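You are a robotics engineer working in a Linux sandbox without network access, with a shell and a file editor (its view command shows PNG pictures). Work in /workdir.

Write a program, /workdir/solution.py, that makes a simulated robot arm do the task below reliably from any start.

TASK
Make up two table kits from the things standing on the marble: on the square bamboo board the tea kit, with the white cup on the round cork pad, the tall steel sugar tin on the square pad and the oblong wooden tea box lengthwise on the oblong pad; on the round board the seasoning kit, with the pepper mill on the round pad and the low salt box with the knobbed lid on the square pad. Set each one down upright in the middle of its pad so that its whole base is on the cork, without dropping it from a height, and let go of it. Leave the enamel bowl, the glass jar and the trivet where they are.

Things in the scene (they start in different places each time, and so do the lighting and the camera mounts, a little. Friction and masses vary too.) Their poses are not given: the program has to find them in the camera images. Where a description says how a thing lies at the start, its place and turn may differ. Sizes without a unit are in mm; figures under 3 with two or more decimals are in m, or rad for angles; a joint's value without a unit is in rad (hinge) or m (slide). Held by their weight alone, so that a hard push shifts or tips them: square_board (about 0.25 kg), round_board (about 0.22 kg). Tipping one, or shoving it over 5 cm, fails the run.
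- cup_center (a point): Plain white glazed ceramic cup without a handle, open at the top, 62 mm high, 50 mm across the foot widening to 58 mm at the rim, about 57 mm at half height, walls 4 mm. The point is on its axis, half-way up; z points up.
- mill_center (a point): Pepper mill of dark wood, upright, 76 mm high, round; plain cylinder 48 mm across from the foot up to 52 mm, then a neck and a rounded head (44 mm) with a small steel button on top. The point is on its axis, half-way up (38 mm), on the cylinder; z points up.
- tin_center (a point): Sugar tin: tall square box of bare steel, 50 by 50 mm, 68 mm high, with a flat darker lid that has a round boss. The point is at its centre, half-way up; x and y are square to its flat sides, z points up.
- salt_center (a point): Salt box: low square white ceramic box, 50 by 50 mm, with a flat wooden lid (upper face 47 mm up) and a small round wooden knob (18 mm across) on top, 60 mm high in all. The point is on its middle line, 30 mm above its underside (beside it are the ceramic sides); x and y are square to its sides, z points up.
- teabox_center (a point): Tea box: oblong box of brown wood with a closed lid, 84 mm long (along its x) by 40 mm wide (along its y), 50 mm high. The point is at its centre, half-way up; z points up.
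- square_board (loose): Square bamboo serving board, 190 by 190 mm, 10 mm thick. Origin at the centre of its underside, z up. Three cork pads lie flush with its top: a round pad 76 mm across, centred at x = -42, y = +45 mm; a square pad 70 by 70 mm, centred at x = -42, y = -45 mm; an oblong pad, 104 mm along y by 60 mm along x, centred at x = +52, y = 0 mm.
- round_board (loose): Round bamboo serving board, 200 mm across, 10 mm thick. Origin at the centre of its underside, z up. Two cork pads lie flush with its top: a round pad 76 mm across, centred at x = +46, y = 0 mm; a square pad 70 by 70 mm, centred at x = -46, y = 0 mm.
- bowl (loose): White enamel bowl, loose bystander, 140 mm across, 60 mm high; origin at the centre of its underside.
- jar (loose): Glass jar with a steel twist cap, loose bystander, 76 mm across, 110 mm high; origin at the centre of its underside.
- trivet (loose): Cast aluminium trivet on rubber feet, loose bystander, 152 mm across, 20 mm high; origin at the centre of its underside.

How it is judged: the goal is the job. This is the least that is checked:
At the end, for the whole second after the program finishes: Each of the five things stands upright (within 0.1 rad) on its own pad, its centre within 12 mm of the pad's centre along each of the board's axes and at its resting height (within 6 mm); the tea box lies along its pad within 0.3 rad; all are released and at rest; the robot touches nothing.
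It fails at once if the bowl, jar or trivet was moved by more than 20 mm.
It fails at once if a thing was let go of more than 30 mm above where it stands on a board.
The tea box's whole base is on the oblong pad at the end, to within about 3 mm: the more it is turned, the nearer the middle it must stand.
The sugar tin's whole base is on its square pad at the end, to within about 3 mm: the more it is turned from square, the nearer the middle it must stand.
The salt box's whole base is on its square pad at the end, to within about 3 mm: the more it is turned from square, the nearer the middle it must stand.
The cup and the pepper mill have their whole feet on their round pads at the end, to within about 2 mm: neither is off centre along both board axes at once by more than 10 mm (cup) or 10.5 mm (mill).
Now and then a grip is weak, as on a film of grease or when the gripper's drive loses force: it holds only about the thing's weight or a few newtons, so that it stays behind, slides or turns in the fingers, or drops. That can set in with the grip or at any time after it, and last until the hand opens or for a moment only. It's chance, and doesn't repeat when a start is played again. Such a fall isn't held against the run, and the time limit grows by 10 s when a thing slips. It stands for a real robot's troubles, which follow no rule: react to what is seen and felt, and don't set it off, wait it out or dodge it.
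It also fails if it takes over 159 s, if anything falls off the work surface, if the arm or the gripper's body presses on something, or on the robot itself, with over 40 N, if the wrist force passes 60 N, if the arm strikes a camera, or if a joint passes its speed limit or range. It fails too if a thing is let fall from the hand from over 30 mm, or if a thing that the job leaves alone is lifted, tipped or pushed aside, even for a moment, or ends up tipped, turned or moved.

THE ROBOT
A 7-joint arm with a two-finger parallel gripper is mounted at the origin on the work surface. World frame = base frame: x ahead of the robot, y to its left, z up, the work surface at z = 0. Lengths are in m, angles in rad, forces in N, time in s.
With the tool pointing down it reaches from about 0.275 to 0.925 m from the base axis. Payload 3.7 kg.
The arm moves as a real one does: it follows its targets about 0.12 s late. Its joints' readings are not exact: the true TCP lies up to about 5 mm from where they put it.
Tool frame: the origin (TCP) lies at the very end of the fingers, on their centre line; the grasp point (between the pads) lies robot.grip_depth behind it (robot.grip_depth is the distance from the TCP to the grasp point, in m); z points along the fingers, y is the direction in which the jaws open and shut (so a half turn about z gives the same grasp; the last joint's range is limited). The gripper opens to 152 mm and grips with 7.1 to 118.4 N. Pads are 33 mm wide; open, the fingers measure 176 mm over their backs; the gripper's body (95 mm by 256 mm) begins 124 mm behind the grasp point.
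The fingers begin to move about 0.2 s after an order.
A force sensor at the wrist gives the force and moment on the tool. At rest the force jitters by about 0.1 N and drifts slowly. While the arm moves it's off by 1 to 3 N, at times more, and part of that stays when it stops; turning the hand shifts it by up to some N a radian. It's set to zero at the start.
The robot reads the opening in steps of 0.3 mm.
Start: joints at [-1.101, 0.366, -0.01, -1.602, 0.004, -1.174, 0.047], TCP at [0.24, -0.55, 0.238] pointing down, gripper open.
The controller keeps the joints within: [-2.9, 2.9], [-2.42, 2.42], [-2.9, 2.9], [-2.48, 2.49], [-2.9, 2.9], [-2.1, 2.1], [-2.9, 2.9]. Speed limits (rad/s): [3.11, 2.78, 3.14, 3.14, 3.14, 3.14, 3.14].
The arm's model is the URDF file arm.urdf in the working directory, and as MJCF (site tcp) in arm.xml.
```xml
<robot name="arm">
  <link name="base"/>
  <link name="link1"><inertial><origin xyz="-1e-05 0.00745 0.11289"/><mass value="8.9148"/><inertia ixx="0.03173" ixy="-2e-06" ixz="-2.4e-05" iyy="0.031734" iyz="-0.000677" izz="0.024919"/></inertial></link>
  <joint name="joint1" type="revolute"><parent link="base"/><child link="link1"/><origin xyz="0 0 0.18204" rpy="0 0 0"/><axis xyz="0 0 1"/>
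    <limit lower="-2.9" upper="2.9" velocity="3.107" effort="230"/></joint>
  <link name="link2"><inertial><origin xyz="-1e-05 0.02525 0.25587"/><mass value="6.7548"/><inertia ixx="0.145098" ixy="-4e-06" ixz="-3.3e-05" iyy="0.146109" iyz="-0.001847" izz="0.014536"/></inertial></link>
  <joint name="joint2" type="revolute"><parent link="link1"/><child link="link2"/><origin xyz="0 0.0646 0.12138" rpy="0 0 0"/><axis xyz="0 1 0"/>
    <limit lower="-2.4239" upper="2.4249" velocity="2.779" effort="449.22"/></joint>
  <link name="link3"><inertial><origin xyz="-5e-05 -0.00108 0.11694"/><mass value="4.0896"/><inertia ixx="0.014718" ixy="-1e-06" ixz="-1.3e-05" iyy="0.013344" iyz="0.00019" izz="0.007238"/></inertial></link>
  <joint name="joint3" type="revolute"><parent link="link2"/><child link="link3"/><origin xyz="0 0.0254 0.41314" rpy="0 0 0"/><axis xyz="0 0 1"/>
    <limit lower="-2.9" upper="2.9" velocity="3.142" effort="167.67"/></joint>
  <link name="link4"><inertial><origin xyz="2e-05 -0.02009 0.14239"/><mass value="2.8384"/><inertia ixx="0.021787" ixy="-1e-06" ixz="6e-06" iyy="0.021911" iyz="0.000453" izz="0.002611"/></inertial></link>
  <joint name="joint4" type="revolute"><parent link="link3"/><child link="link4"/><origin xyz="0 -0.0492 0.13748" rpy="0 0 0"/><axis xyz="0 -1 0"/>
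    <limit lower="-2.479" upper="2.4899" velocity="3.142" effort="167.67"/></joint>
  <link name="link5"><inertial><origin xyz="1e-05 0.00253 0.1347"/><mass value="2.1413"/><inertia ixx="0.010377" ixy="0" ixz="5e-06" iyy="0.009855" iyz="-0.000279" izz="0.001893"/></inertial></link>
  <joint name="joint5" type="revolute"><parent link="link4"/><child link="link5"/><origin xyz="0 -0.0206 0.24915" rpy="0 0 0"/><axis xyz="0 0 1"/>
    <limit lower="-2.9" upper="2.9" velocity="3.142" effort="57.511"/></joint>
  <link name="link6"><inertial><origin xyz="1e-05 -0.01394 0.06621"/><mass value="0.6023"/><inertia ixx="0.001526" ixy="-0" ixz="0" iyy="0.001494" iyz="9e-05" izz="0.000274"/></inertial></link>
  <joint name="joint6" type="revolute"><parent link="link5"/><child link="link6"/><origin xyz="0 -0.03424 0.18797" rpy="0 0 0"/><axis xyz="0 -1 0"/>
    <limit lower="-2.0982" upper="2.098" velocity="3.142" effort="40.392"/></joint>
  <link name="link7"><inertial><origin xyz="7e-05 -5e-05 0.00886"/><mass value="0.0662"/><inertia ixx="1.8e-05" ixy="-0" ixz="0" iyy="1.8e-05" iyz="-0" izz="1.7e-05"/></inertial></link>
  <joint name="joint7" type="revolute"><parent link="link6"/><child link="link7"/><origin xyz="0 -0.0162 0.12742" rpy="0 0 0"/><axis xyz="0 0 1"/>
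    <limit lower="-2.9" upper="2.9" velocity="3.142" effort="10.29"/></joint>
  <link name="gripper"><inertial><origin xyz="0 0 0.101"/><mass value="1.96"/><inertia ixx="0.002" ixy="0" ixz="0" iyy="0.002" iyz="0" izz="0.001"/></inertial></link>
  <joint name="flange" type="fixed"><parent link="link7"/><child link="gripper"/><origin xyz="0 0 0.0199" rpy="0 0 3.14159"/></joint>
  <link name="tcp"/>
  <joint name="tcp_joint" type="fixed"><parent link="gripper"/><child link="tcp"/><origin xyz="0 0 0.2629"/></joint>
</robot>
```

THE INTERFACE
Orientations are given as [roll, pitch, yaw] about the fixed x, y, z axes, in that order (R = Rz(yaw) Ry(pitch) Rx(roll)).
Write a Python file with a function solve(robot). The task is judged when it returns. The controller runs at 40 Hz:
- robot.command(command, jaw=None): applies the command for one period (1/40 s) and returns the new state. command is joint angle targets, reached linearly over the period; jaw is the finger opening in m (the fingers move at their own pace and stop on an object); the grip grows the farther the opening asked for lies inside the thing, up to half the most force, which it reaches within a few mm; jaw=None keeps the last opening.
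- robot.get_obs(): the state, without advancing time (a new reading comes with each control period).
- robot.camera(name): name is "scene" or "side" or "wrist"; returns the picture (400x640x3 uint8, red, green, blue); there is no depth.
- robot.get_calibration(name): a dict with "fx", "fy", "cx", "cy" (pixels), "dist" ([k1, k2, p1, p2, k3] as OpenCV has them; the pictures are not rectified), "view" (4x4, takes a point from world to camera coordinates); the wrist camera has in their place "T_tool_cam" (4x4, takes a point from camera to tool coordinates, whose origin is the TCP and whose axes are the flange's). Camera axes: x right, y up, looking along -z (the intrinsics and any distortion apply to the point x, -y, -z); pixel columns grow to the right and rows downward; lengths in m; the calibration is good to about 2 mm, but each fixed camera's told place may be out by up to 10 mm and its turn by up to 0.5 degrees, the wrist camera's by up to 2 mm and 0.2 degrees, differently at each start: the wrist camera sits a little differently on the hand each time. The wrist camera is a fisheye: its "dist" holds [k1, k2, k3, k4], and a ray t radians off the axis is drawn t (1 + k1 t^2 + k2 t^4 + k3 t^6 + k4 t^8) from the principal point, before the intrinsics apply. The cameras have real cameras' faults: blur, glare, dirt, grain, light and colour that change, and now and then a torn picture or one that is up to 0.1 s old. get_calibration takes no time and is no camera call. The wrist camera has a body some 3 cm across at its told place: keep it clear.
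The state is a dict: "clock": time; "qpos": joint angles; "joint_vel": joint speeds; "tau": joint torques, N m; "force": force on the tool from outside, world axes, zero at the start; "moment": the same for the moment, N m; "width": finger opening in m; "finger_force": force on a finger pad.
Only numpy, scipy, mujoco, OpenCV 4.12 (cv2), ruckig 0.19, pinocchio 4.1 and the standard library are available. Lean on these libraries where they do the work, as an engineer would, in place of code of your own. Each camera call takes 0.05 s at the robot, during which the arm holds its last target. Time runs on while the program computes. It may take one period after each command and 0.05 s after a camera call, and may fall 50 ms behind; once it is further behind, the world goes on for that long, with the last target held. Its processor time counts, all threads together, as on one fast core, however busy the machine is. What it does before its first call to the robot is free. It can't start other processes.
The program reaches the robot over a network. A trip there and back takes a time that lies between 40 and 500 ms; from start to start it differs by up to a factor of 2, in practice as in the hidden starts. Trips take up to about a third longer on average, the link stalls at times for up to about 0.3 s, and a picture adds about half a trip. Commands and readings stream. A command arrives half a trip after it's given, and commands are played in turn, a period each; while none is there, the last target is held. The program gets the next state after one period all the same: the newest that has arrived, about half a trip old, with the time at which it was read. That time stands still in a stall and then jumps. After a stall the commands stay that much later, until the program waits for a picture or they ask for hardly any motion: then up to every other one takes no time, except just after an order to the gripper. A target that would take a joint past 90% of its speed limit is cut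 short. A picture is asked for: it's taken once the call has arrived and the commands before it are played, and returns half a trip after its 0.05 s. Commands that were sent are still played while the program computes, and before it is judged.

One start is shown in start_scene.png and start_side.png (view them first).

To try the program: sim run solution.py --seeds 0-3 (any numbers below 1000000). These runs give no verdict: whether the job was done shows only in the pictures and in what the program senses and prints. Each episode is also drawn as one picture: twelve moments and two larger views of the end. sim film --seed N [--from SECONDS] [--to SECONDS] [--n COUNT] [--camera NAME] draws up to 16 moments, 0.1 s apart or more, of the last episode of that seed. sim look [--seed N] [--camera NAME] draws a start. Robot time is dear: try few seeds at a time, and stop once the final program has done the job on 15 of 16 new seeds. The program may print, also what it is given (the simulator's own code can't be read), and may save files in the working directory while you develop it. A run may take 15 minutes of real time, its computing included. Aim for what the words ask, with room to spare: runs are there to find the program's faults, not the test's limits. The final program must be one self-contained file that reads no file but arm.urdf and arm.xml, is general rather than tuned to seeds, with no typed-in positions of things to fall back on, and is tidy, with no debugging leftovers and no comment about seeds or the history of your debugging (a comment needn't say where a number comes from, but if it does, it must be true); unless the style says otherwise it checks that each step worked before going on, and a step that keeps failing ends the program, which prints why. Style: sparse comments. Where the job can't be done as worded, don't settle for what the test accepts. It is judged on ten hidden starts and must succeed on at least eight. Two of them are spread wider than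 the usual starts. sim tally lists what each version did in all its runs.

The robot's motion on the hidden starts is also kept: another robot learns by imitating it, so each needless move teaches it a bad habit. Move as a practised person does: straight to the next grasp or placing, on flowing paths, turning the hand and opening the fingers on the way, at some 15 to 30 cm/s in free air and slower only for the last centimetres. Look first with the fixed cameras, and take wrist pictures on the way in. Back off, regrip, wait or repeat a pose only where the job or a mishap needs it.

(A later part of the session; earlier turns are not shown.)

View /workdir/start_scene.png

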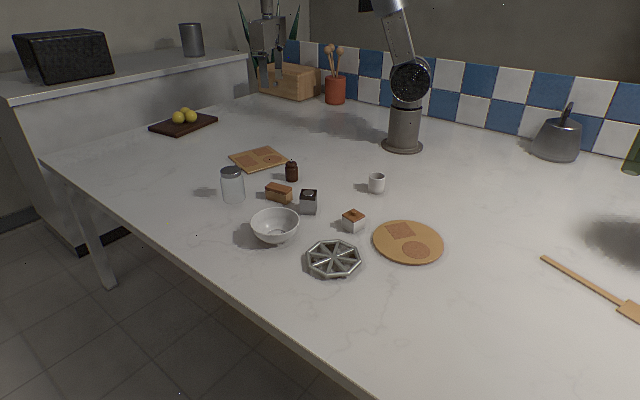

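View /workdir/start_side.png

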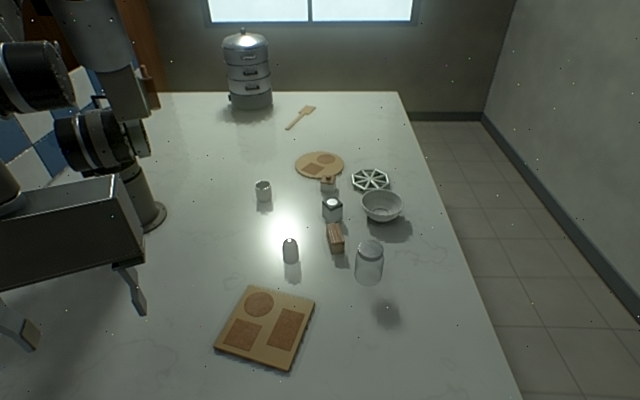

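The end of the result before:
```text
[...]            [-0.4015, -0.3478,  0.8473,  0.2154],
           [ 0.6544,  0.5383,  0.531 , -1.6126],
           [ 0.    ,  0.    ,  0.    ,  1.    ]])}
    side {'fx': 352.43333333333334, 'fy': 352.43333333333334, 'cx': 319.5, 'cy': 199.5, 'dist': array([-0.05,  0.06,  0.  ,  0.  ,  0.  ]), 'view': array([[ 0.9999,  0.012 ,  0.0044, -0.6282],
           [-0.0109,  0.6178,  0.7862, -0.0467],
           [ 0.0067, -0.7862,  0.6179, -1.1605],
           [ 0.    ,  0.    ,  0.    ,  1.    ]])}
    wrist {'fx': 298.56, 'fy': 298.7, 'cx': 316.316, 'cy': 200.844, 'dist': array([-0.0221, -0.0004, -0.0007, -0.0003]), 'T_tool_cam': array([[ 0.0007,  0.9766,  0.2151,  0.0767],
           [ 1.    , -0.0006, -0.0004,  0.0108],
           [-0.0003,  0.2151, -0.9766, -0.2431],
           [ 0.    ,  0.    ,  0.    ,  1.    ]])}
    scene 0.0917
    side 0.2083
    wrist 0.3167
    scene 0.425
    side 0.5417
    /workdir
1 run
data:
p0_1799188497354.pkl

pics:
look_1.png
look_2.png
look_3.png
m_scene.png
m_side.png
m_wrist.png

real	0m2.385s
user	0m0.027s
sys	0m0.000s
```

```bash
cd /workdir; rm data/*; cat > probe1.py <<'E'
import numpy as np, pickle, time, mujoco
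from scipy.spatial.transform import Rotation as Rot
m=mujoco.MjModel.from_xml_path('arm.xml'); D=mujoco.MjData(m)
def fk(q):
    D.qpos[:]=q; mujoco.mj_kinematics(m,D); mujoco.mj_comPos(m,D)
    T=np.eye(4); T[:3,:3]=D.site_xmat[0].reshape(3,3); T[:3,3]=D.site_xpos[0]; return T
def ik(p,yaw,q):
    R=Rot.from_euler('xyz',[np.pi,0,yaw]).as_matrix(); q=q.copy()
    for i in range(4):
        T=fk(q); J=np.zeros((6,7)); mujoco.mj_jacSite(m,D,J[:3],J[3:],0)
        e=np.r_[p-T[:3,3],Rot.from_matrix(R@T[:3,:3].T).as_rotvec()]
        J[:,2]=0; q+=np.linalg.lstsq(J,e,rcond=None)[0]
    return q
def solve(robot):
    d={'cal':{c:robot.get_calibration(c) for c in ['scene','side','wrist']},'shots':[],'log':[]}
    o=robot.get_obs(); q=o['qpos'].copy(); T=fk(q); cur=np.r_[T[:3,3],np.arctan2(T[1,0],T[0,0])]
    def shot(c):
        t=robot.get_obs()['clock']; im=robot.camera(c); o=robot.get_obs(); d['shots'].append((c,im,fk(o['qpos']),o['width'])); return o['clock']-t
    print(cur,[round(shot(c),3) for c in ['scene','side','scene','side']])
    for g,jaw in [((.5,-.25,.2,0),.152),((.5,.05,.2,0),.08),((.5,.25,.135,0),.08),((.48,.08,.135,0),.05),((.52,-.1,.135,0),.05)]:
        g=np.array(g); n=int(max(.8,np.linalg.norm(g[:3]-cur[:3])/.25)*40)
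        for i in range(n+4):
            s=min(1,(i+1)/n); s=s**3*(10-15*s+6*s*s); x=cur+(g-cur)*s
            q=ik(x[:3],x[3],q); o=robot.command(q,jaw); d['log'].append((x,jaw,fk(o['qpos'])[:3,3],o))
        cur=g; shot('wrist')
    shot('side'); shot('scene')
    pickle.dump(d,open('data/p1_%d.pkl'%(time.time()*1000),'wb'))
E
for s in 0 1 4 5 7 11; do sim run probe1.py --seeds $s; mv data/p1_*.pkl data/s$s.pkl; done
python3 -c "
import pickle,cv2,numpy as np
rows=[]
for s in [0,1,4,5]:
    d=pickle.load(open(f'data/s{s}.pkl','rb')); rows.append(np.hstack([d['shots'][i][1] for i in (5,7,8)]))
cv2.imwrite('pics/a.png',np.vstack(rows)[...,::-1])"
```

View /workdir/pics/a.png

```text
seed 0: ran (8.25 s)
  peaks (forces smoothed over 0.04 s; joint_speed as a share of its limit): {'wrist_N': 4.15, 'joint_speed': 0.29}
  printed:
    [ 0.24003157 -0.54934334  0.23776268 -1.15890503] [0.092, 0.117, 0.108, 0.108]
seed 0 drawn, picture: /workdir/pics/film_2_0.png
1 run
seed 1: ran (8.52 s)
  peaks (forces smoothed over 0.04 s; joint_speed as a share of its limit): {'wrist_N': 4.14, 'joint_speed': 0.29}
  printed:
    [ 0.24003178 -0.5493451   0.23775793 -1.1588968 ] [0.108, 0.142, 0.133, 0.133]
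seed 1 drawn, picture: /workdir/pics/film_3_1.png
1 run
seed 4: ran (8.41 s)
  peaks (forces smoothed over 0.04 s; joint_speed as a share of its limit): {'wrist_N': 6.61, 'joint_speed': 0.29}
  printed:
    [ 0.24003551 -0.54934748  0.23776103 -1.15888791] [0.1, 0.108, 0.108, 0.108]
seed 4 drawn, picture: /workdir/pics/film_4_4.png
1 run
seed 5: ran (8.54 s)
  peaks (forces smoothed over 0.04 s; joint_speed as a share of its limit): {'wrist_N': 4.15, 'joint_speed': 0.29}
  printed:
    [ 0.24003147 -0.54933876  0.23775946 -1.15888689] [0.108, 0.142, 0.133, 0.133]
seed 5 drawn, picture: /workdir/pics/film_5_5.png
1 run
seed 7: ran (8.62 s)
  peaks (forces smoothed over 0.04 s; joint_speed as a share of its limit): {'wrist_N': 4.15, 'joint_speed': 0.29}
  printed:
    [ 0.24002661 -0.54933987  0.2377553  -1.15890279] [0.108, 0.15, 0.15, 0.142]
seed 7 drawn, picture: /workdir/pics/film_6_7.png
1 run
seed 11: ran (8.37 s)
  peaks (forces smoothed over 0.04 s; joint_speed as a share of its limit): {'wrist_N': 4.15, 'joint_speed': 0.29}
  printed:
    [ 0.24003069 -0.54934114  0.23775549 -1.15889943] [0.1, 0.125, 0.125, 0.125]
seed 11 drawn, picture: /workdir/pics/film_7_11.png
1 run
```

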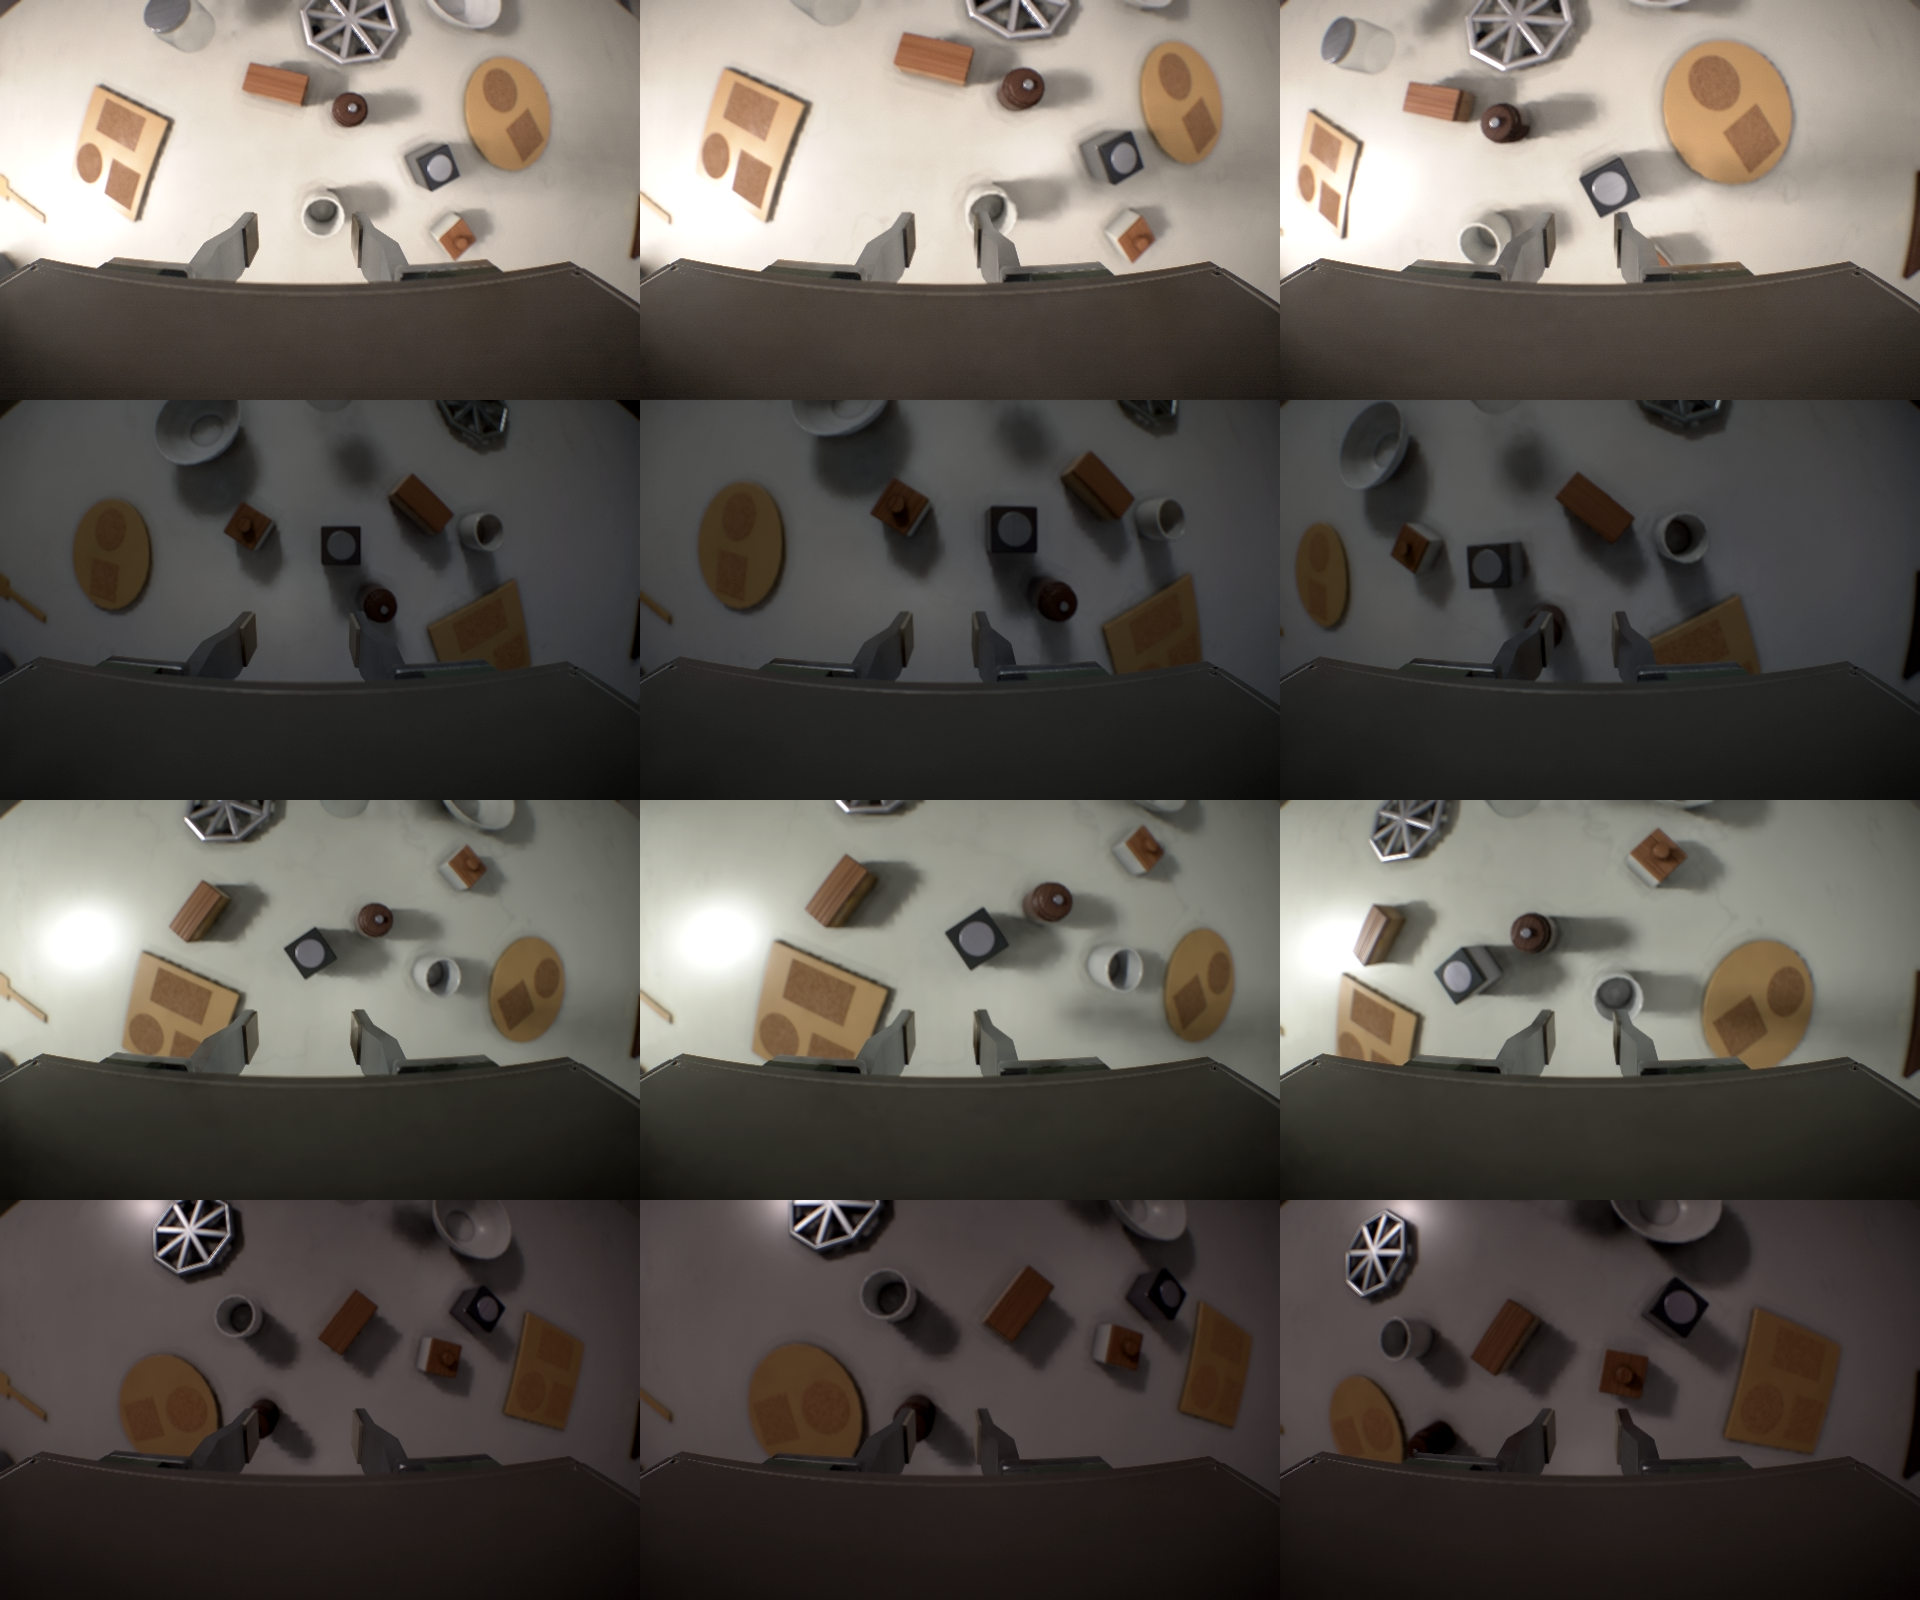

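```bash
cd /workdir; python3 -c "
import pickle,cv2,numpy as np
np.set_printoptions(precision=4,suppress=True,linewidth=200)
rows=[]
for s in [0,4,7]:
    d=pickle.load(open(f'data/s{s}.pkl','rb')); rows.append(np.hstack([cv2.resize(d['shots'][0][1][130:290,190:470],None,fx=3.5,fy=3.5,interpolation=cv2.INTER_CUBIC),cv2.resize(d['shots'][1][1][130:290,200:440],None,fx=3.5,fy=3.5,interpolation=cv2.INTER_CUBIC)]))
cv2.imwrite('pics/a.png',np.vstack(rows)[...,::-1])
d=pickle.load(open('data/s5.pkl','rb'))
cv2.imwrite('pics/b.png',cv2.resize(np.hstack([d['shots'][-2][1][:300,100:500],d['shots'][-1][1][:300,150:450]]),None,fx=2.7,fy=2.7,interpolation=cv2.INTER_CUBIC)[...,::-1])
for x,jaw,p,o in d['log'][40:130:2]: print(o['clock'],x[:3],(p-x[:3])*1000,jaw,round(o['width'],4),o['force'].round(2),round(o['finger_force'],2))
"
```

View /workdir/pics/a.png

View /workdir/pics/b.png

```text
1.5417 [ 0.4392 -0.32    0.2088] [-48.6245 -58.8315   9.415 ] 0.152 0.1521 [ 0.94 -0.39 -0.83] 0.0
1.5917 [ 0.4514 -0.306   0.2071] [-45.7182 -55.4975   9.3049] 0.152 0.1521 [ 0.54  1.32 -0.95] 0.0
1.6417 [ 0.4624 -0.2933  0.2055] [-42.0296 -51.4155   9.9027] 0.152 0.1521 [ 0.98  1.51 -1.45] 0.0
1.6917 [ 0.472  -0.2823  0.2041] [-37.6391 -46.6803  11.0872] 0.152 0.1521 [0.53 0.45 0.25] 0.0
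1.7417 [ 0.4801 -0.2729  0.2029] [-33.3112 -40.995   11.5549] 0.152 0.1521 [0.27 0.43 1.56] 0.0
1.7917 [ 0.4868 -0.2652  0.2019] [-29.4975 -34.4307  10.7668] 0.152 0.1521 [-0.04 -1.46  0.27] 0.0
1.8417 [ 0.4919 -0.2593  0.2012] [-26.0981 -27.4289   9.0314] 0.152 0.1521 [ 1.4   0.91 -0.32] 0.0
1.8917 [ 0.4956 -0.255   0.2006] [-22.732  -20.524    7.0756] 0.152 0.1521 [-0.03  0.94 -0.62] 0.0
1.9417 [ 0.4981 -0.2522  0.2003] [-18.4505 -14.4485   5.7593] 0.152 0.1521 [ 0.58  1.21 -0.55] 0.0
1.9917 [ 0.4994 -0.2507  0.2001] [-13.9417  -9.157    4.8679] 0.152 0.1521 [0.78 0.84 0.54] 0.0
2.0417 [ 0.4999 -0.2501  0.2   ] [-9.6862 -4.839   4.1966] 0.152 0.1521 [1.09 0.74 0.71] 0.0
2.0917 [ 0.5  -0.25  0.2 ] [-5.9973 -1.8078  3.5068] 0.152 0.1521 [1.19 0.68 0.63] 0.0
2.1417 [ 0.5  -0.25  0.2 ] [-3.4583 -0.1086  2.7518] 0.152 0.1521 [0.14 0.45 0.  ] 0.0
2.1917 [ 0.5  -0.25  0.2 ] [-2.0615  0.5566  2.002 ] 0.152 0.1521 [ 0.31  0.01 -0.04] 0.0
2.3833 [ 0.5    -0.2498  0.2   ] [-0.7808  0.0301  0.4715] 0.08 0.1521 [-0.33 -0.61  0.17] 0.0
2.4333 [ 0.5    -0.2485  0.2   ] [-0.6027 -1.3559  0.3458] 0.08 0.1521 [-0.33 -0.67  0.16] 0.0
2.4833 [ 0.5    -0.2452  0.2   ] [-0.4832 -4.7141  0.2445] 0.08 0.1521 [-0.25 -0.65  0.17] 0.0
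2.5333 [ 0.5    -0.2394  0.2   ] [ -0.4259 -10.5693   0.1798] 0.08 0.1521 [-0.49 -0.57  0.  ] 0.0
2.5833 [ 0.5    -0.2306  0.2   ] [ -0.0359 -18.8534   0.1854] 0.08 0.1521 [-0.7  -1.41  0.39] 0.0
2.6333 [ 0.5    -0.2189  0.2   ] [  1.2446 -28.8271   0.1823] 0.08 0.1483 [-1.41 -1.87  0.39] 0.0
2.6833 [ 0.5    -0.2043  0.2   ] [  3.3507 -39.6998  -0.1515] 0.08 0.1398 [ 1.04 -3.45  1.89] 0.0
2.7333 [ 0.5   -0.187  0.2  ] [  3.954  -49.7621  -1.5246] 0.08 0.1293 [ 0.78 -3.24  0.05] 0.0
2.7833 [ 0.5    -0.1674  0.2   ] [  3.3106 -58.6252  -2.7017] 0.08 0.1182 [ 0.41 -2.79 -0.05] 0.0
2.8333 [ 0.5   -0.146  0.2  ] [  2.9324 -66.569   -3.1085] 0.08 0.1072 [-0.06 -3.24 -0.51] 0.0
2.8833 [ 0.5    -0.1233  0.2   ] [  3.0034 -73.1907  -2.9822] 0.08 0.0959 [-0.2  -2.98 -0.63] 0.0
2.9333 [ 0.5 -0.1  0.2] [  3.2407 -78.0106  -2.6376] 0.08 0.0861 [ 1.34 -3.25 -0.16] 0.0
2.9833 [ 0.5    -0.0767  0.2   ] [  3.4872 -80.7507  -2.2424] 0.08 0.0821 [ 0.86 -3.03  1.07] 0.0
3.0333 [ 0.5   -0.054  0.2  ] [  3.6913 -81.2817  -1.8728] 0.08 0.0808 [ 1.24 -2.1  -0.3 ] 0.0
3.0833 [ 0.5    -0.0326  0.2   ] [  3.8717 -79.5555  -1.5337] 0.08 0.0803 [-0.68 -0.92 -0.1 ] 0.0
3.1333 [ 0.5   -0.013  0.2  ] [  3.9854 -75.6466  -1.2522] 0.08 0.0801 [-0.14 -1.87  0.72] 0.0
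3.1833 [0.5    0.0043 0.2   ] [  4.0595 -69.7399  -1.0276] 0.08 0.0801 [ 0.43 -0.86  1.19] 0.0
3.2333 [0.5    0.0189 0.2   ] [  4.0564 -62.0803  -0.8964] 0.08 0.0801 [0.71 0.43 1.28] 0.0
3.2833 [0.5    0.0306 0.2   ] [  4.0174 -53.0166  -0.828 ] 0.08 0.0801 [-0.77  0.89  1.68] 0.0
3.3333 [0.5    0.0394 0.2   ] [  3.9145 -43.0265  -0.8542] 0.08 0.0801 [-0.83  0.81  1.81] 0.0
3.3833 [0.5    0.0452 0.2   ] [  3.7608 -32.6472  -0.8802] 0.08 0.0801 [0.09 1.89 0.91] 0.0
3.4333 [0.5    0.0485 0.2   ] [  3.237  -22.5617  -0.8895] 0.08 0.0801 [-1.17  1.36  0.05] 0.0
3.4833 [0.5    0.0498 0.2   ] [  2.5907 -13.5     -0.8899] 0.08 0.0801 [-1.72  1.58  0.04] 0.0
3.5333 [0.5  0.05 0.2 ] [ 1.9995 -6.2916 -0.886 ] 0.08 0.0801 [-0.61  1.64 -0.24] 0.0
3.5833 [0.5  0.05 0.2 ] [ 1.5799 -1.7096 -0.8843] 0.08 0.0801 [-0.43  1.11 -0.12] 0.0
3.6333 [0.5  0.05 0.2 ] [ 1.3626  0.4924 -0.8865] 0.08 0.0801 [-0.63  0.78 -0.19] 0.0
3.85 [0.5    0.0504 0.1999] [ 1.2978  0.6283 -0.7502] 0.08 0.0801 [-0.33 -1.02 -0.15] 0.0
3.9 [0.5    0.0529 0.199 ] [ 1.2949 -1.9147  0.0672] 0.08 0.0801 [-0.32 -0.87 -0.16] 0.0
3.95 [0.5    0.059  0.1971] [ 1.2958 -7.9402  2.035 ] 0.08 0.0801 [-0.39 -0.78  0.01] 0.0
4.0 [0.5    0.0691 0.1938] [  1.2932 -18.0909   5.3343] 0.08 0.0801 [-0.03 -1.09 -0.05] 0.0
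4.05 [0.5    0.0834 0.1891] [  1.0739 -31.2983   9.9055] 0.08 0.0801 [ 1.55 -2.81  1.27] 0.0
```

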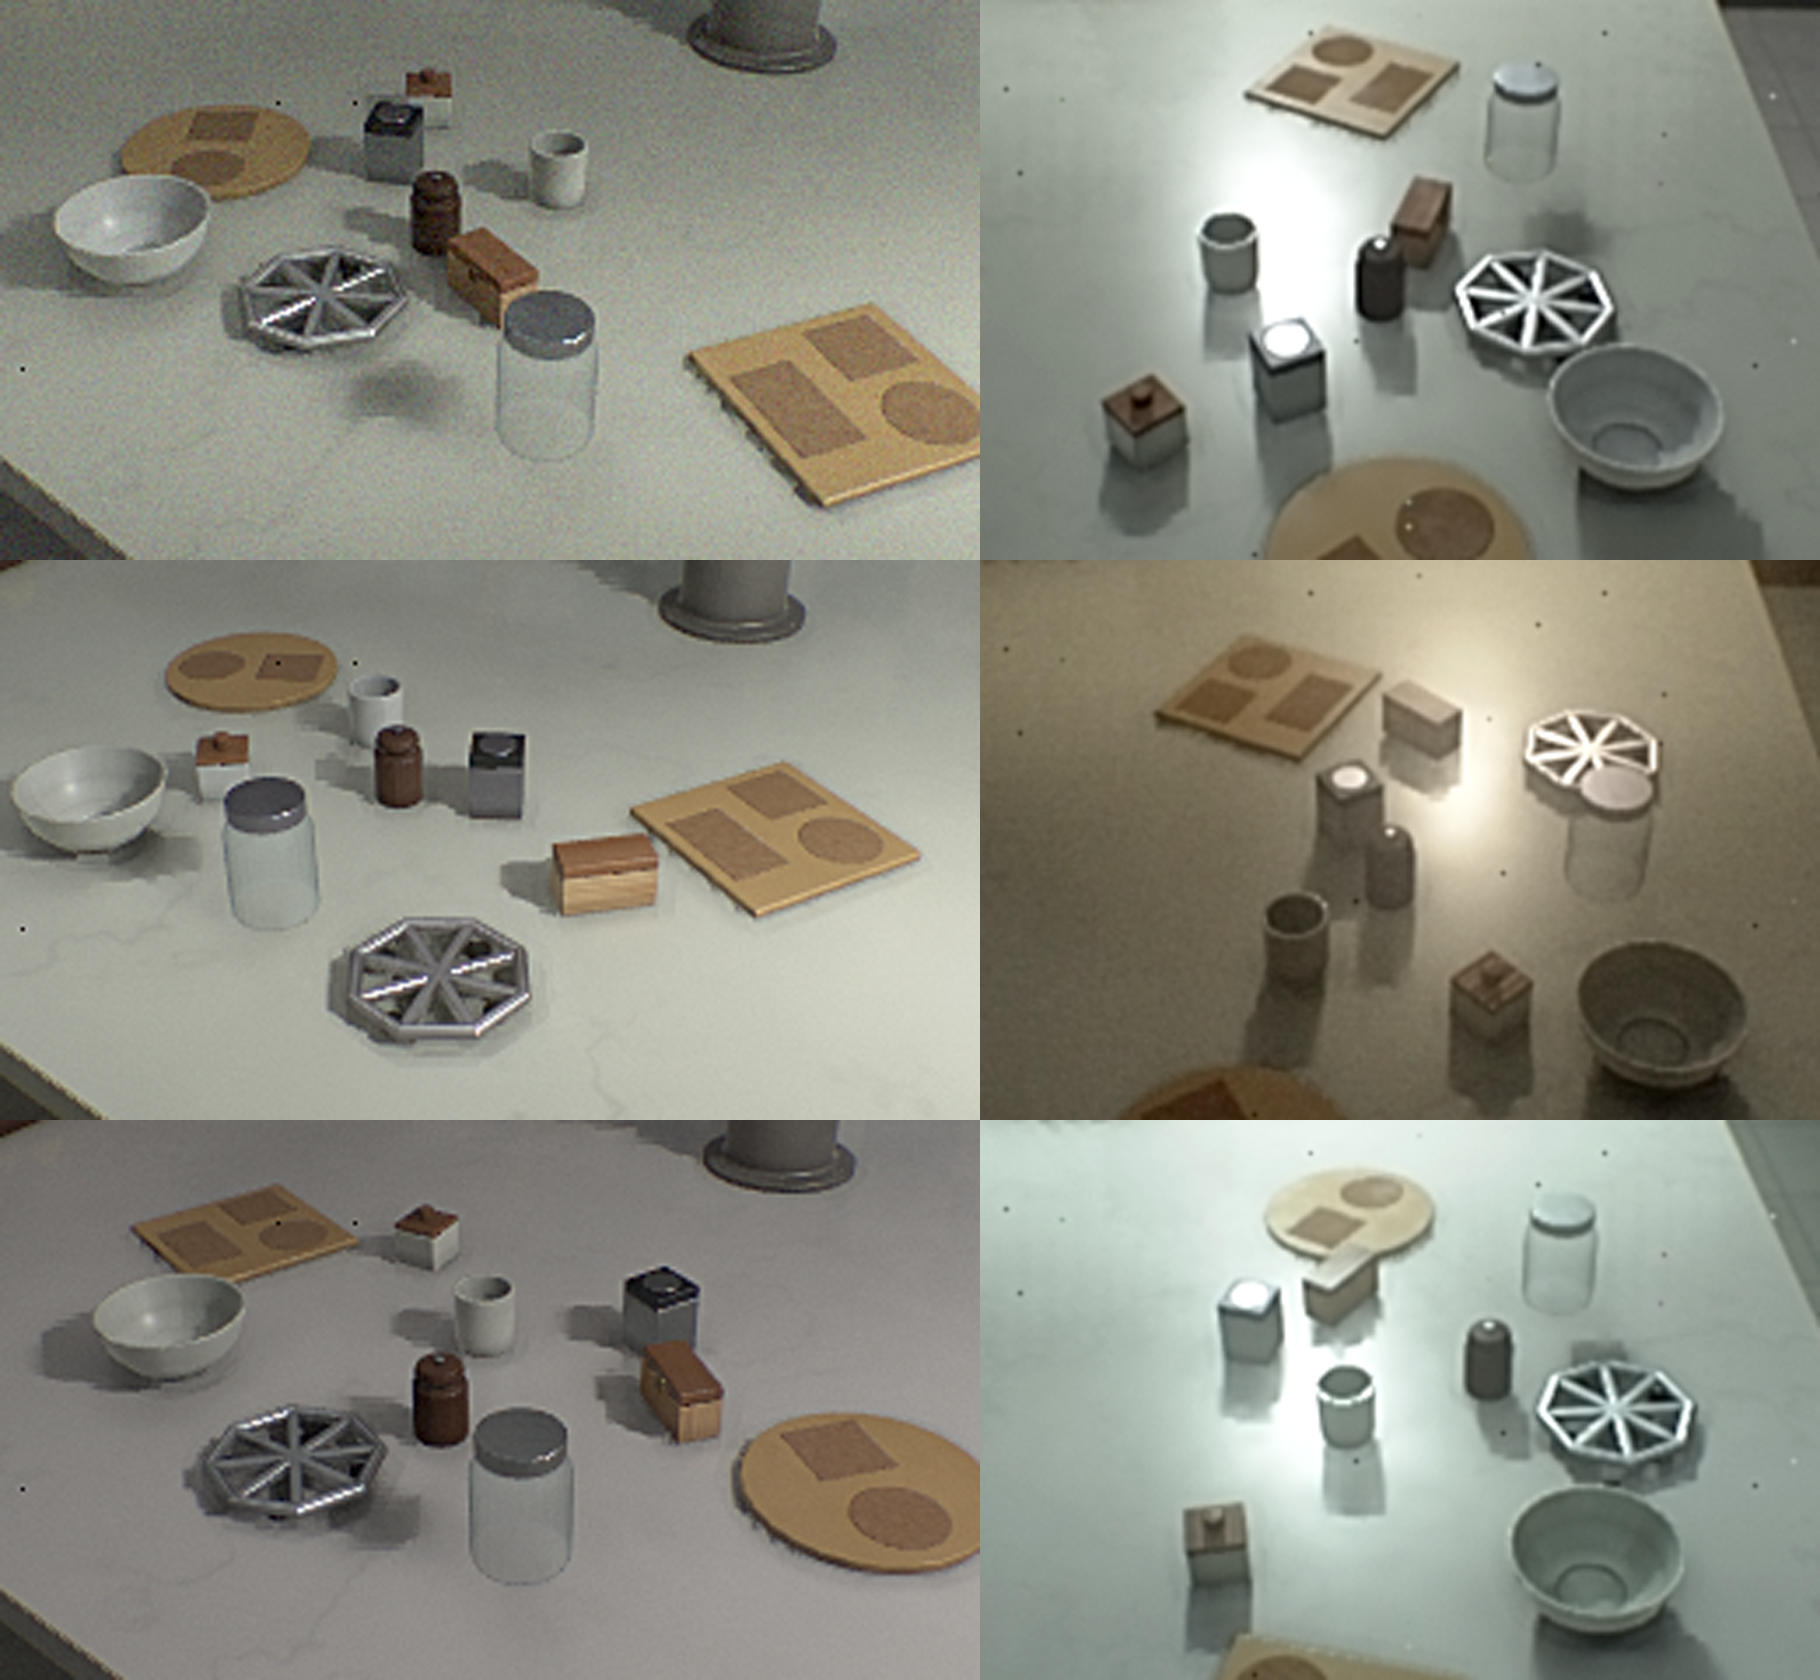

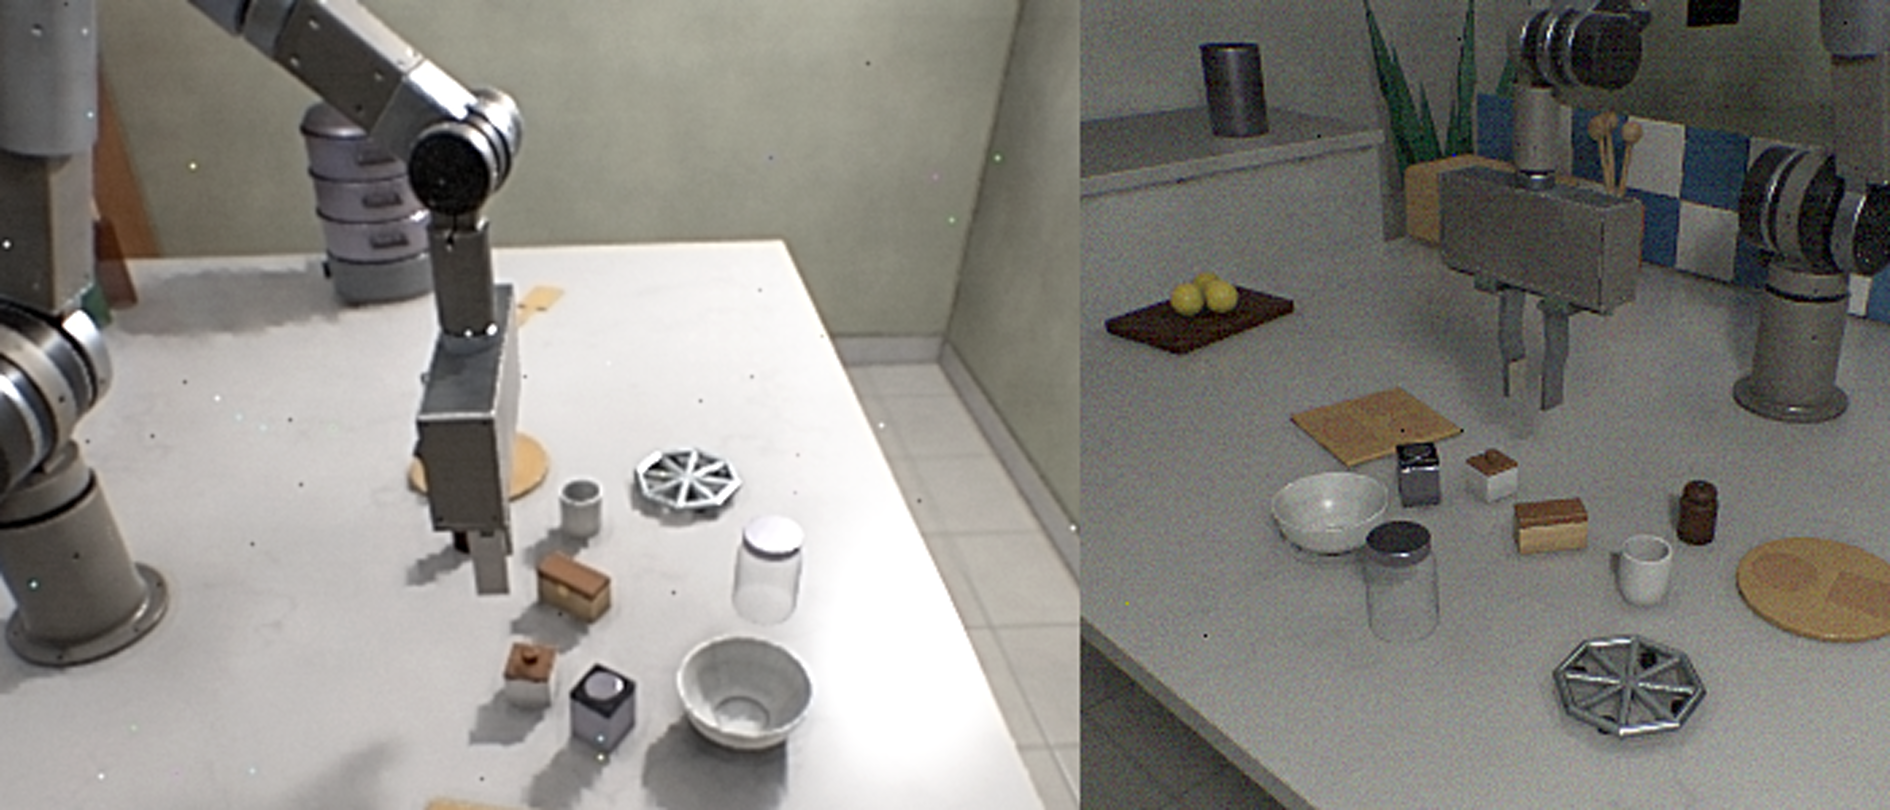

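```bash
cd /workdir; python3 -c "
import pickle,cv2,numpy as np
def crop(s,i,x,y,r=30):
    d=pickle.load(open(f'data/s{s}.pkl','rb')); im=d['shots'][i][1].astype(np.float32)
    if i==0: im=(im+d['shots'][2][1]+d['shots'][-1][1])/3
    c=im[y-r:y+r,x-r:x+r]; c=(c/np.percentile(c,98)).clip(0,1)**.8*255
    return cv2.resize(c,(450,450),interpolation=cv2.INTER_CUBIC).clip(0,255).astype(np.uint8)
L=[crop(4,0,303,188,20),crop(4,0,332,191,20),crop(4,0,362,219,20),crop(1,0,349,205,20),crop(0,7,380,90,45),crop(0,7,475,158,45),crop(0,7,492,235,45),crop(4,8,338,195,45),crop(4,7,335,138,45),crop(4,8,375,57,45),crop(5,-1,328,125,40),crop(0,5,305,245,110)]
cv2.imwrite('pics/a.png',np.vstack([np.hstack(L[i*4:i*4+4]) for i in range(3)])[...,::-1])
"
```

View /workdir/pics/a.png

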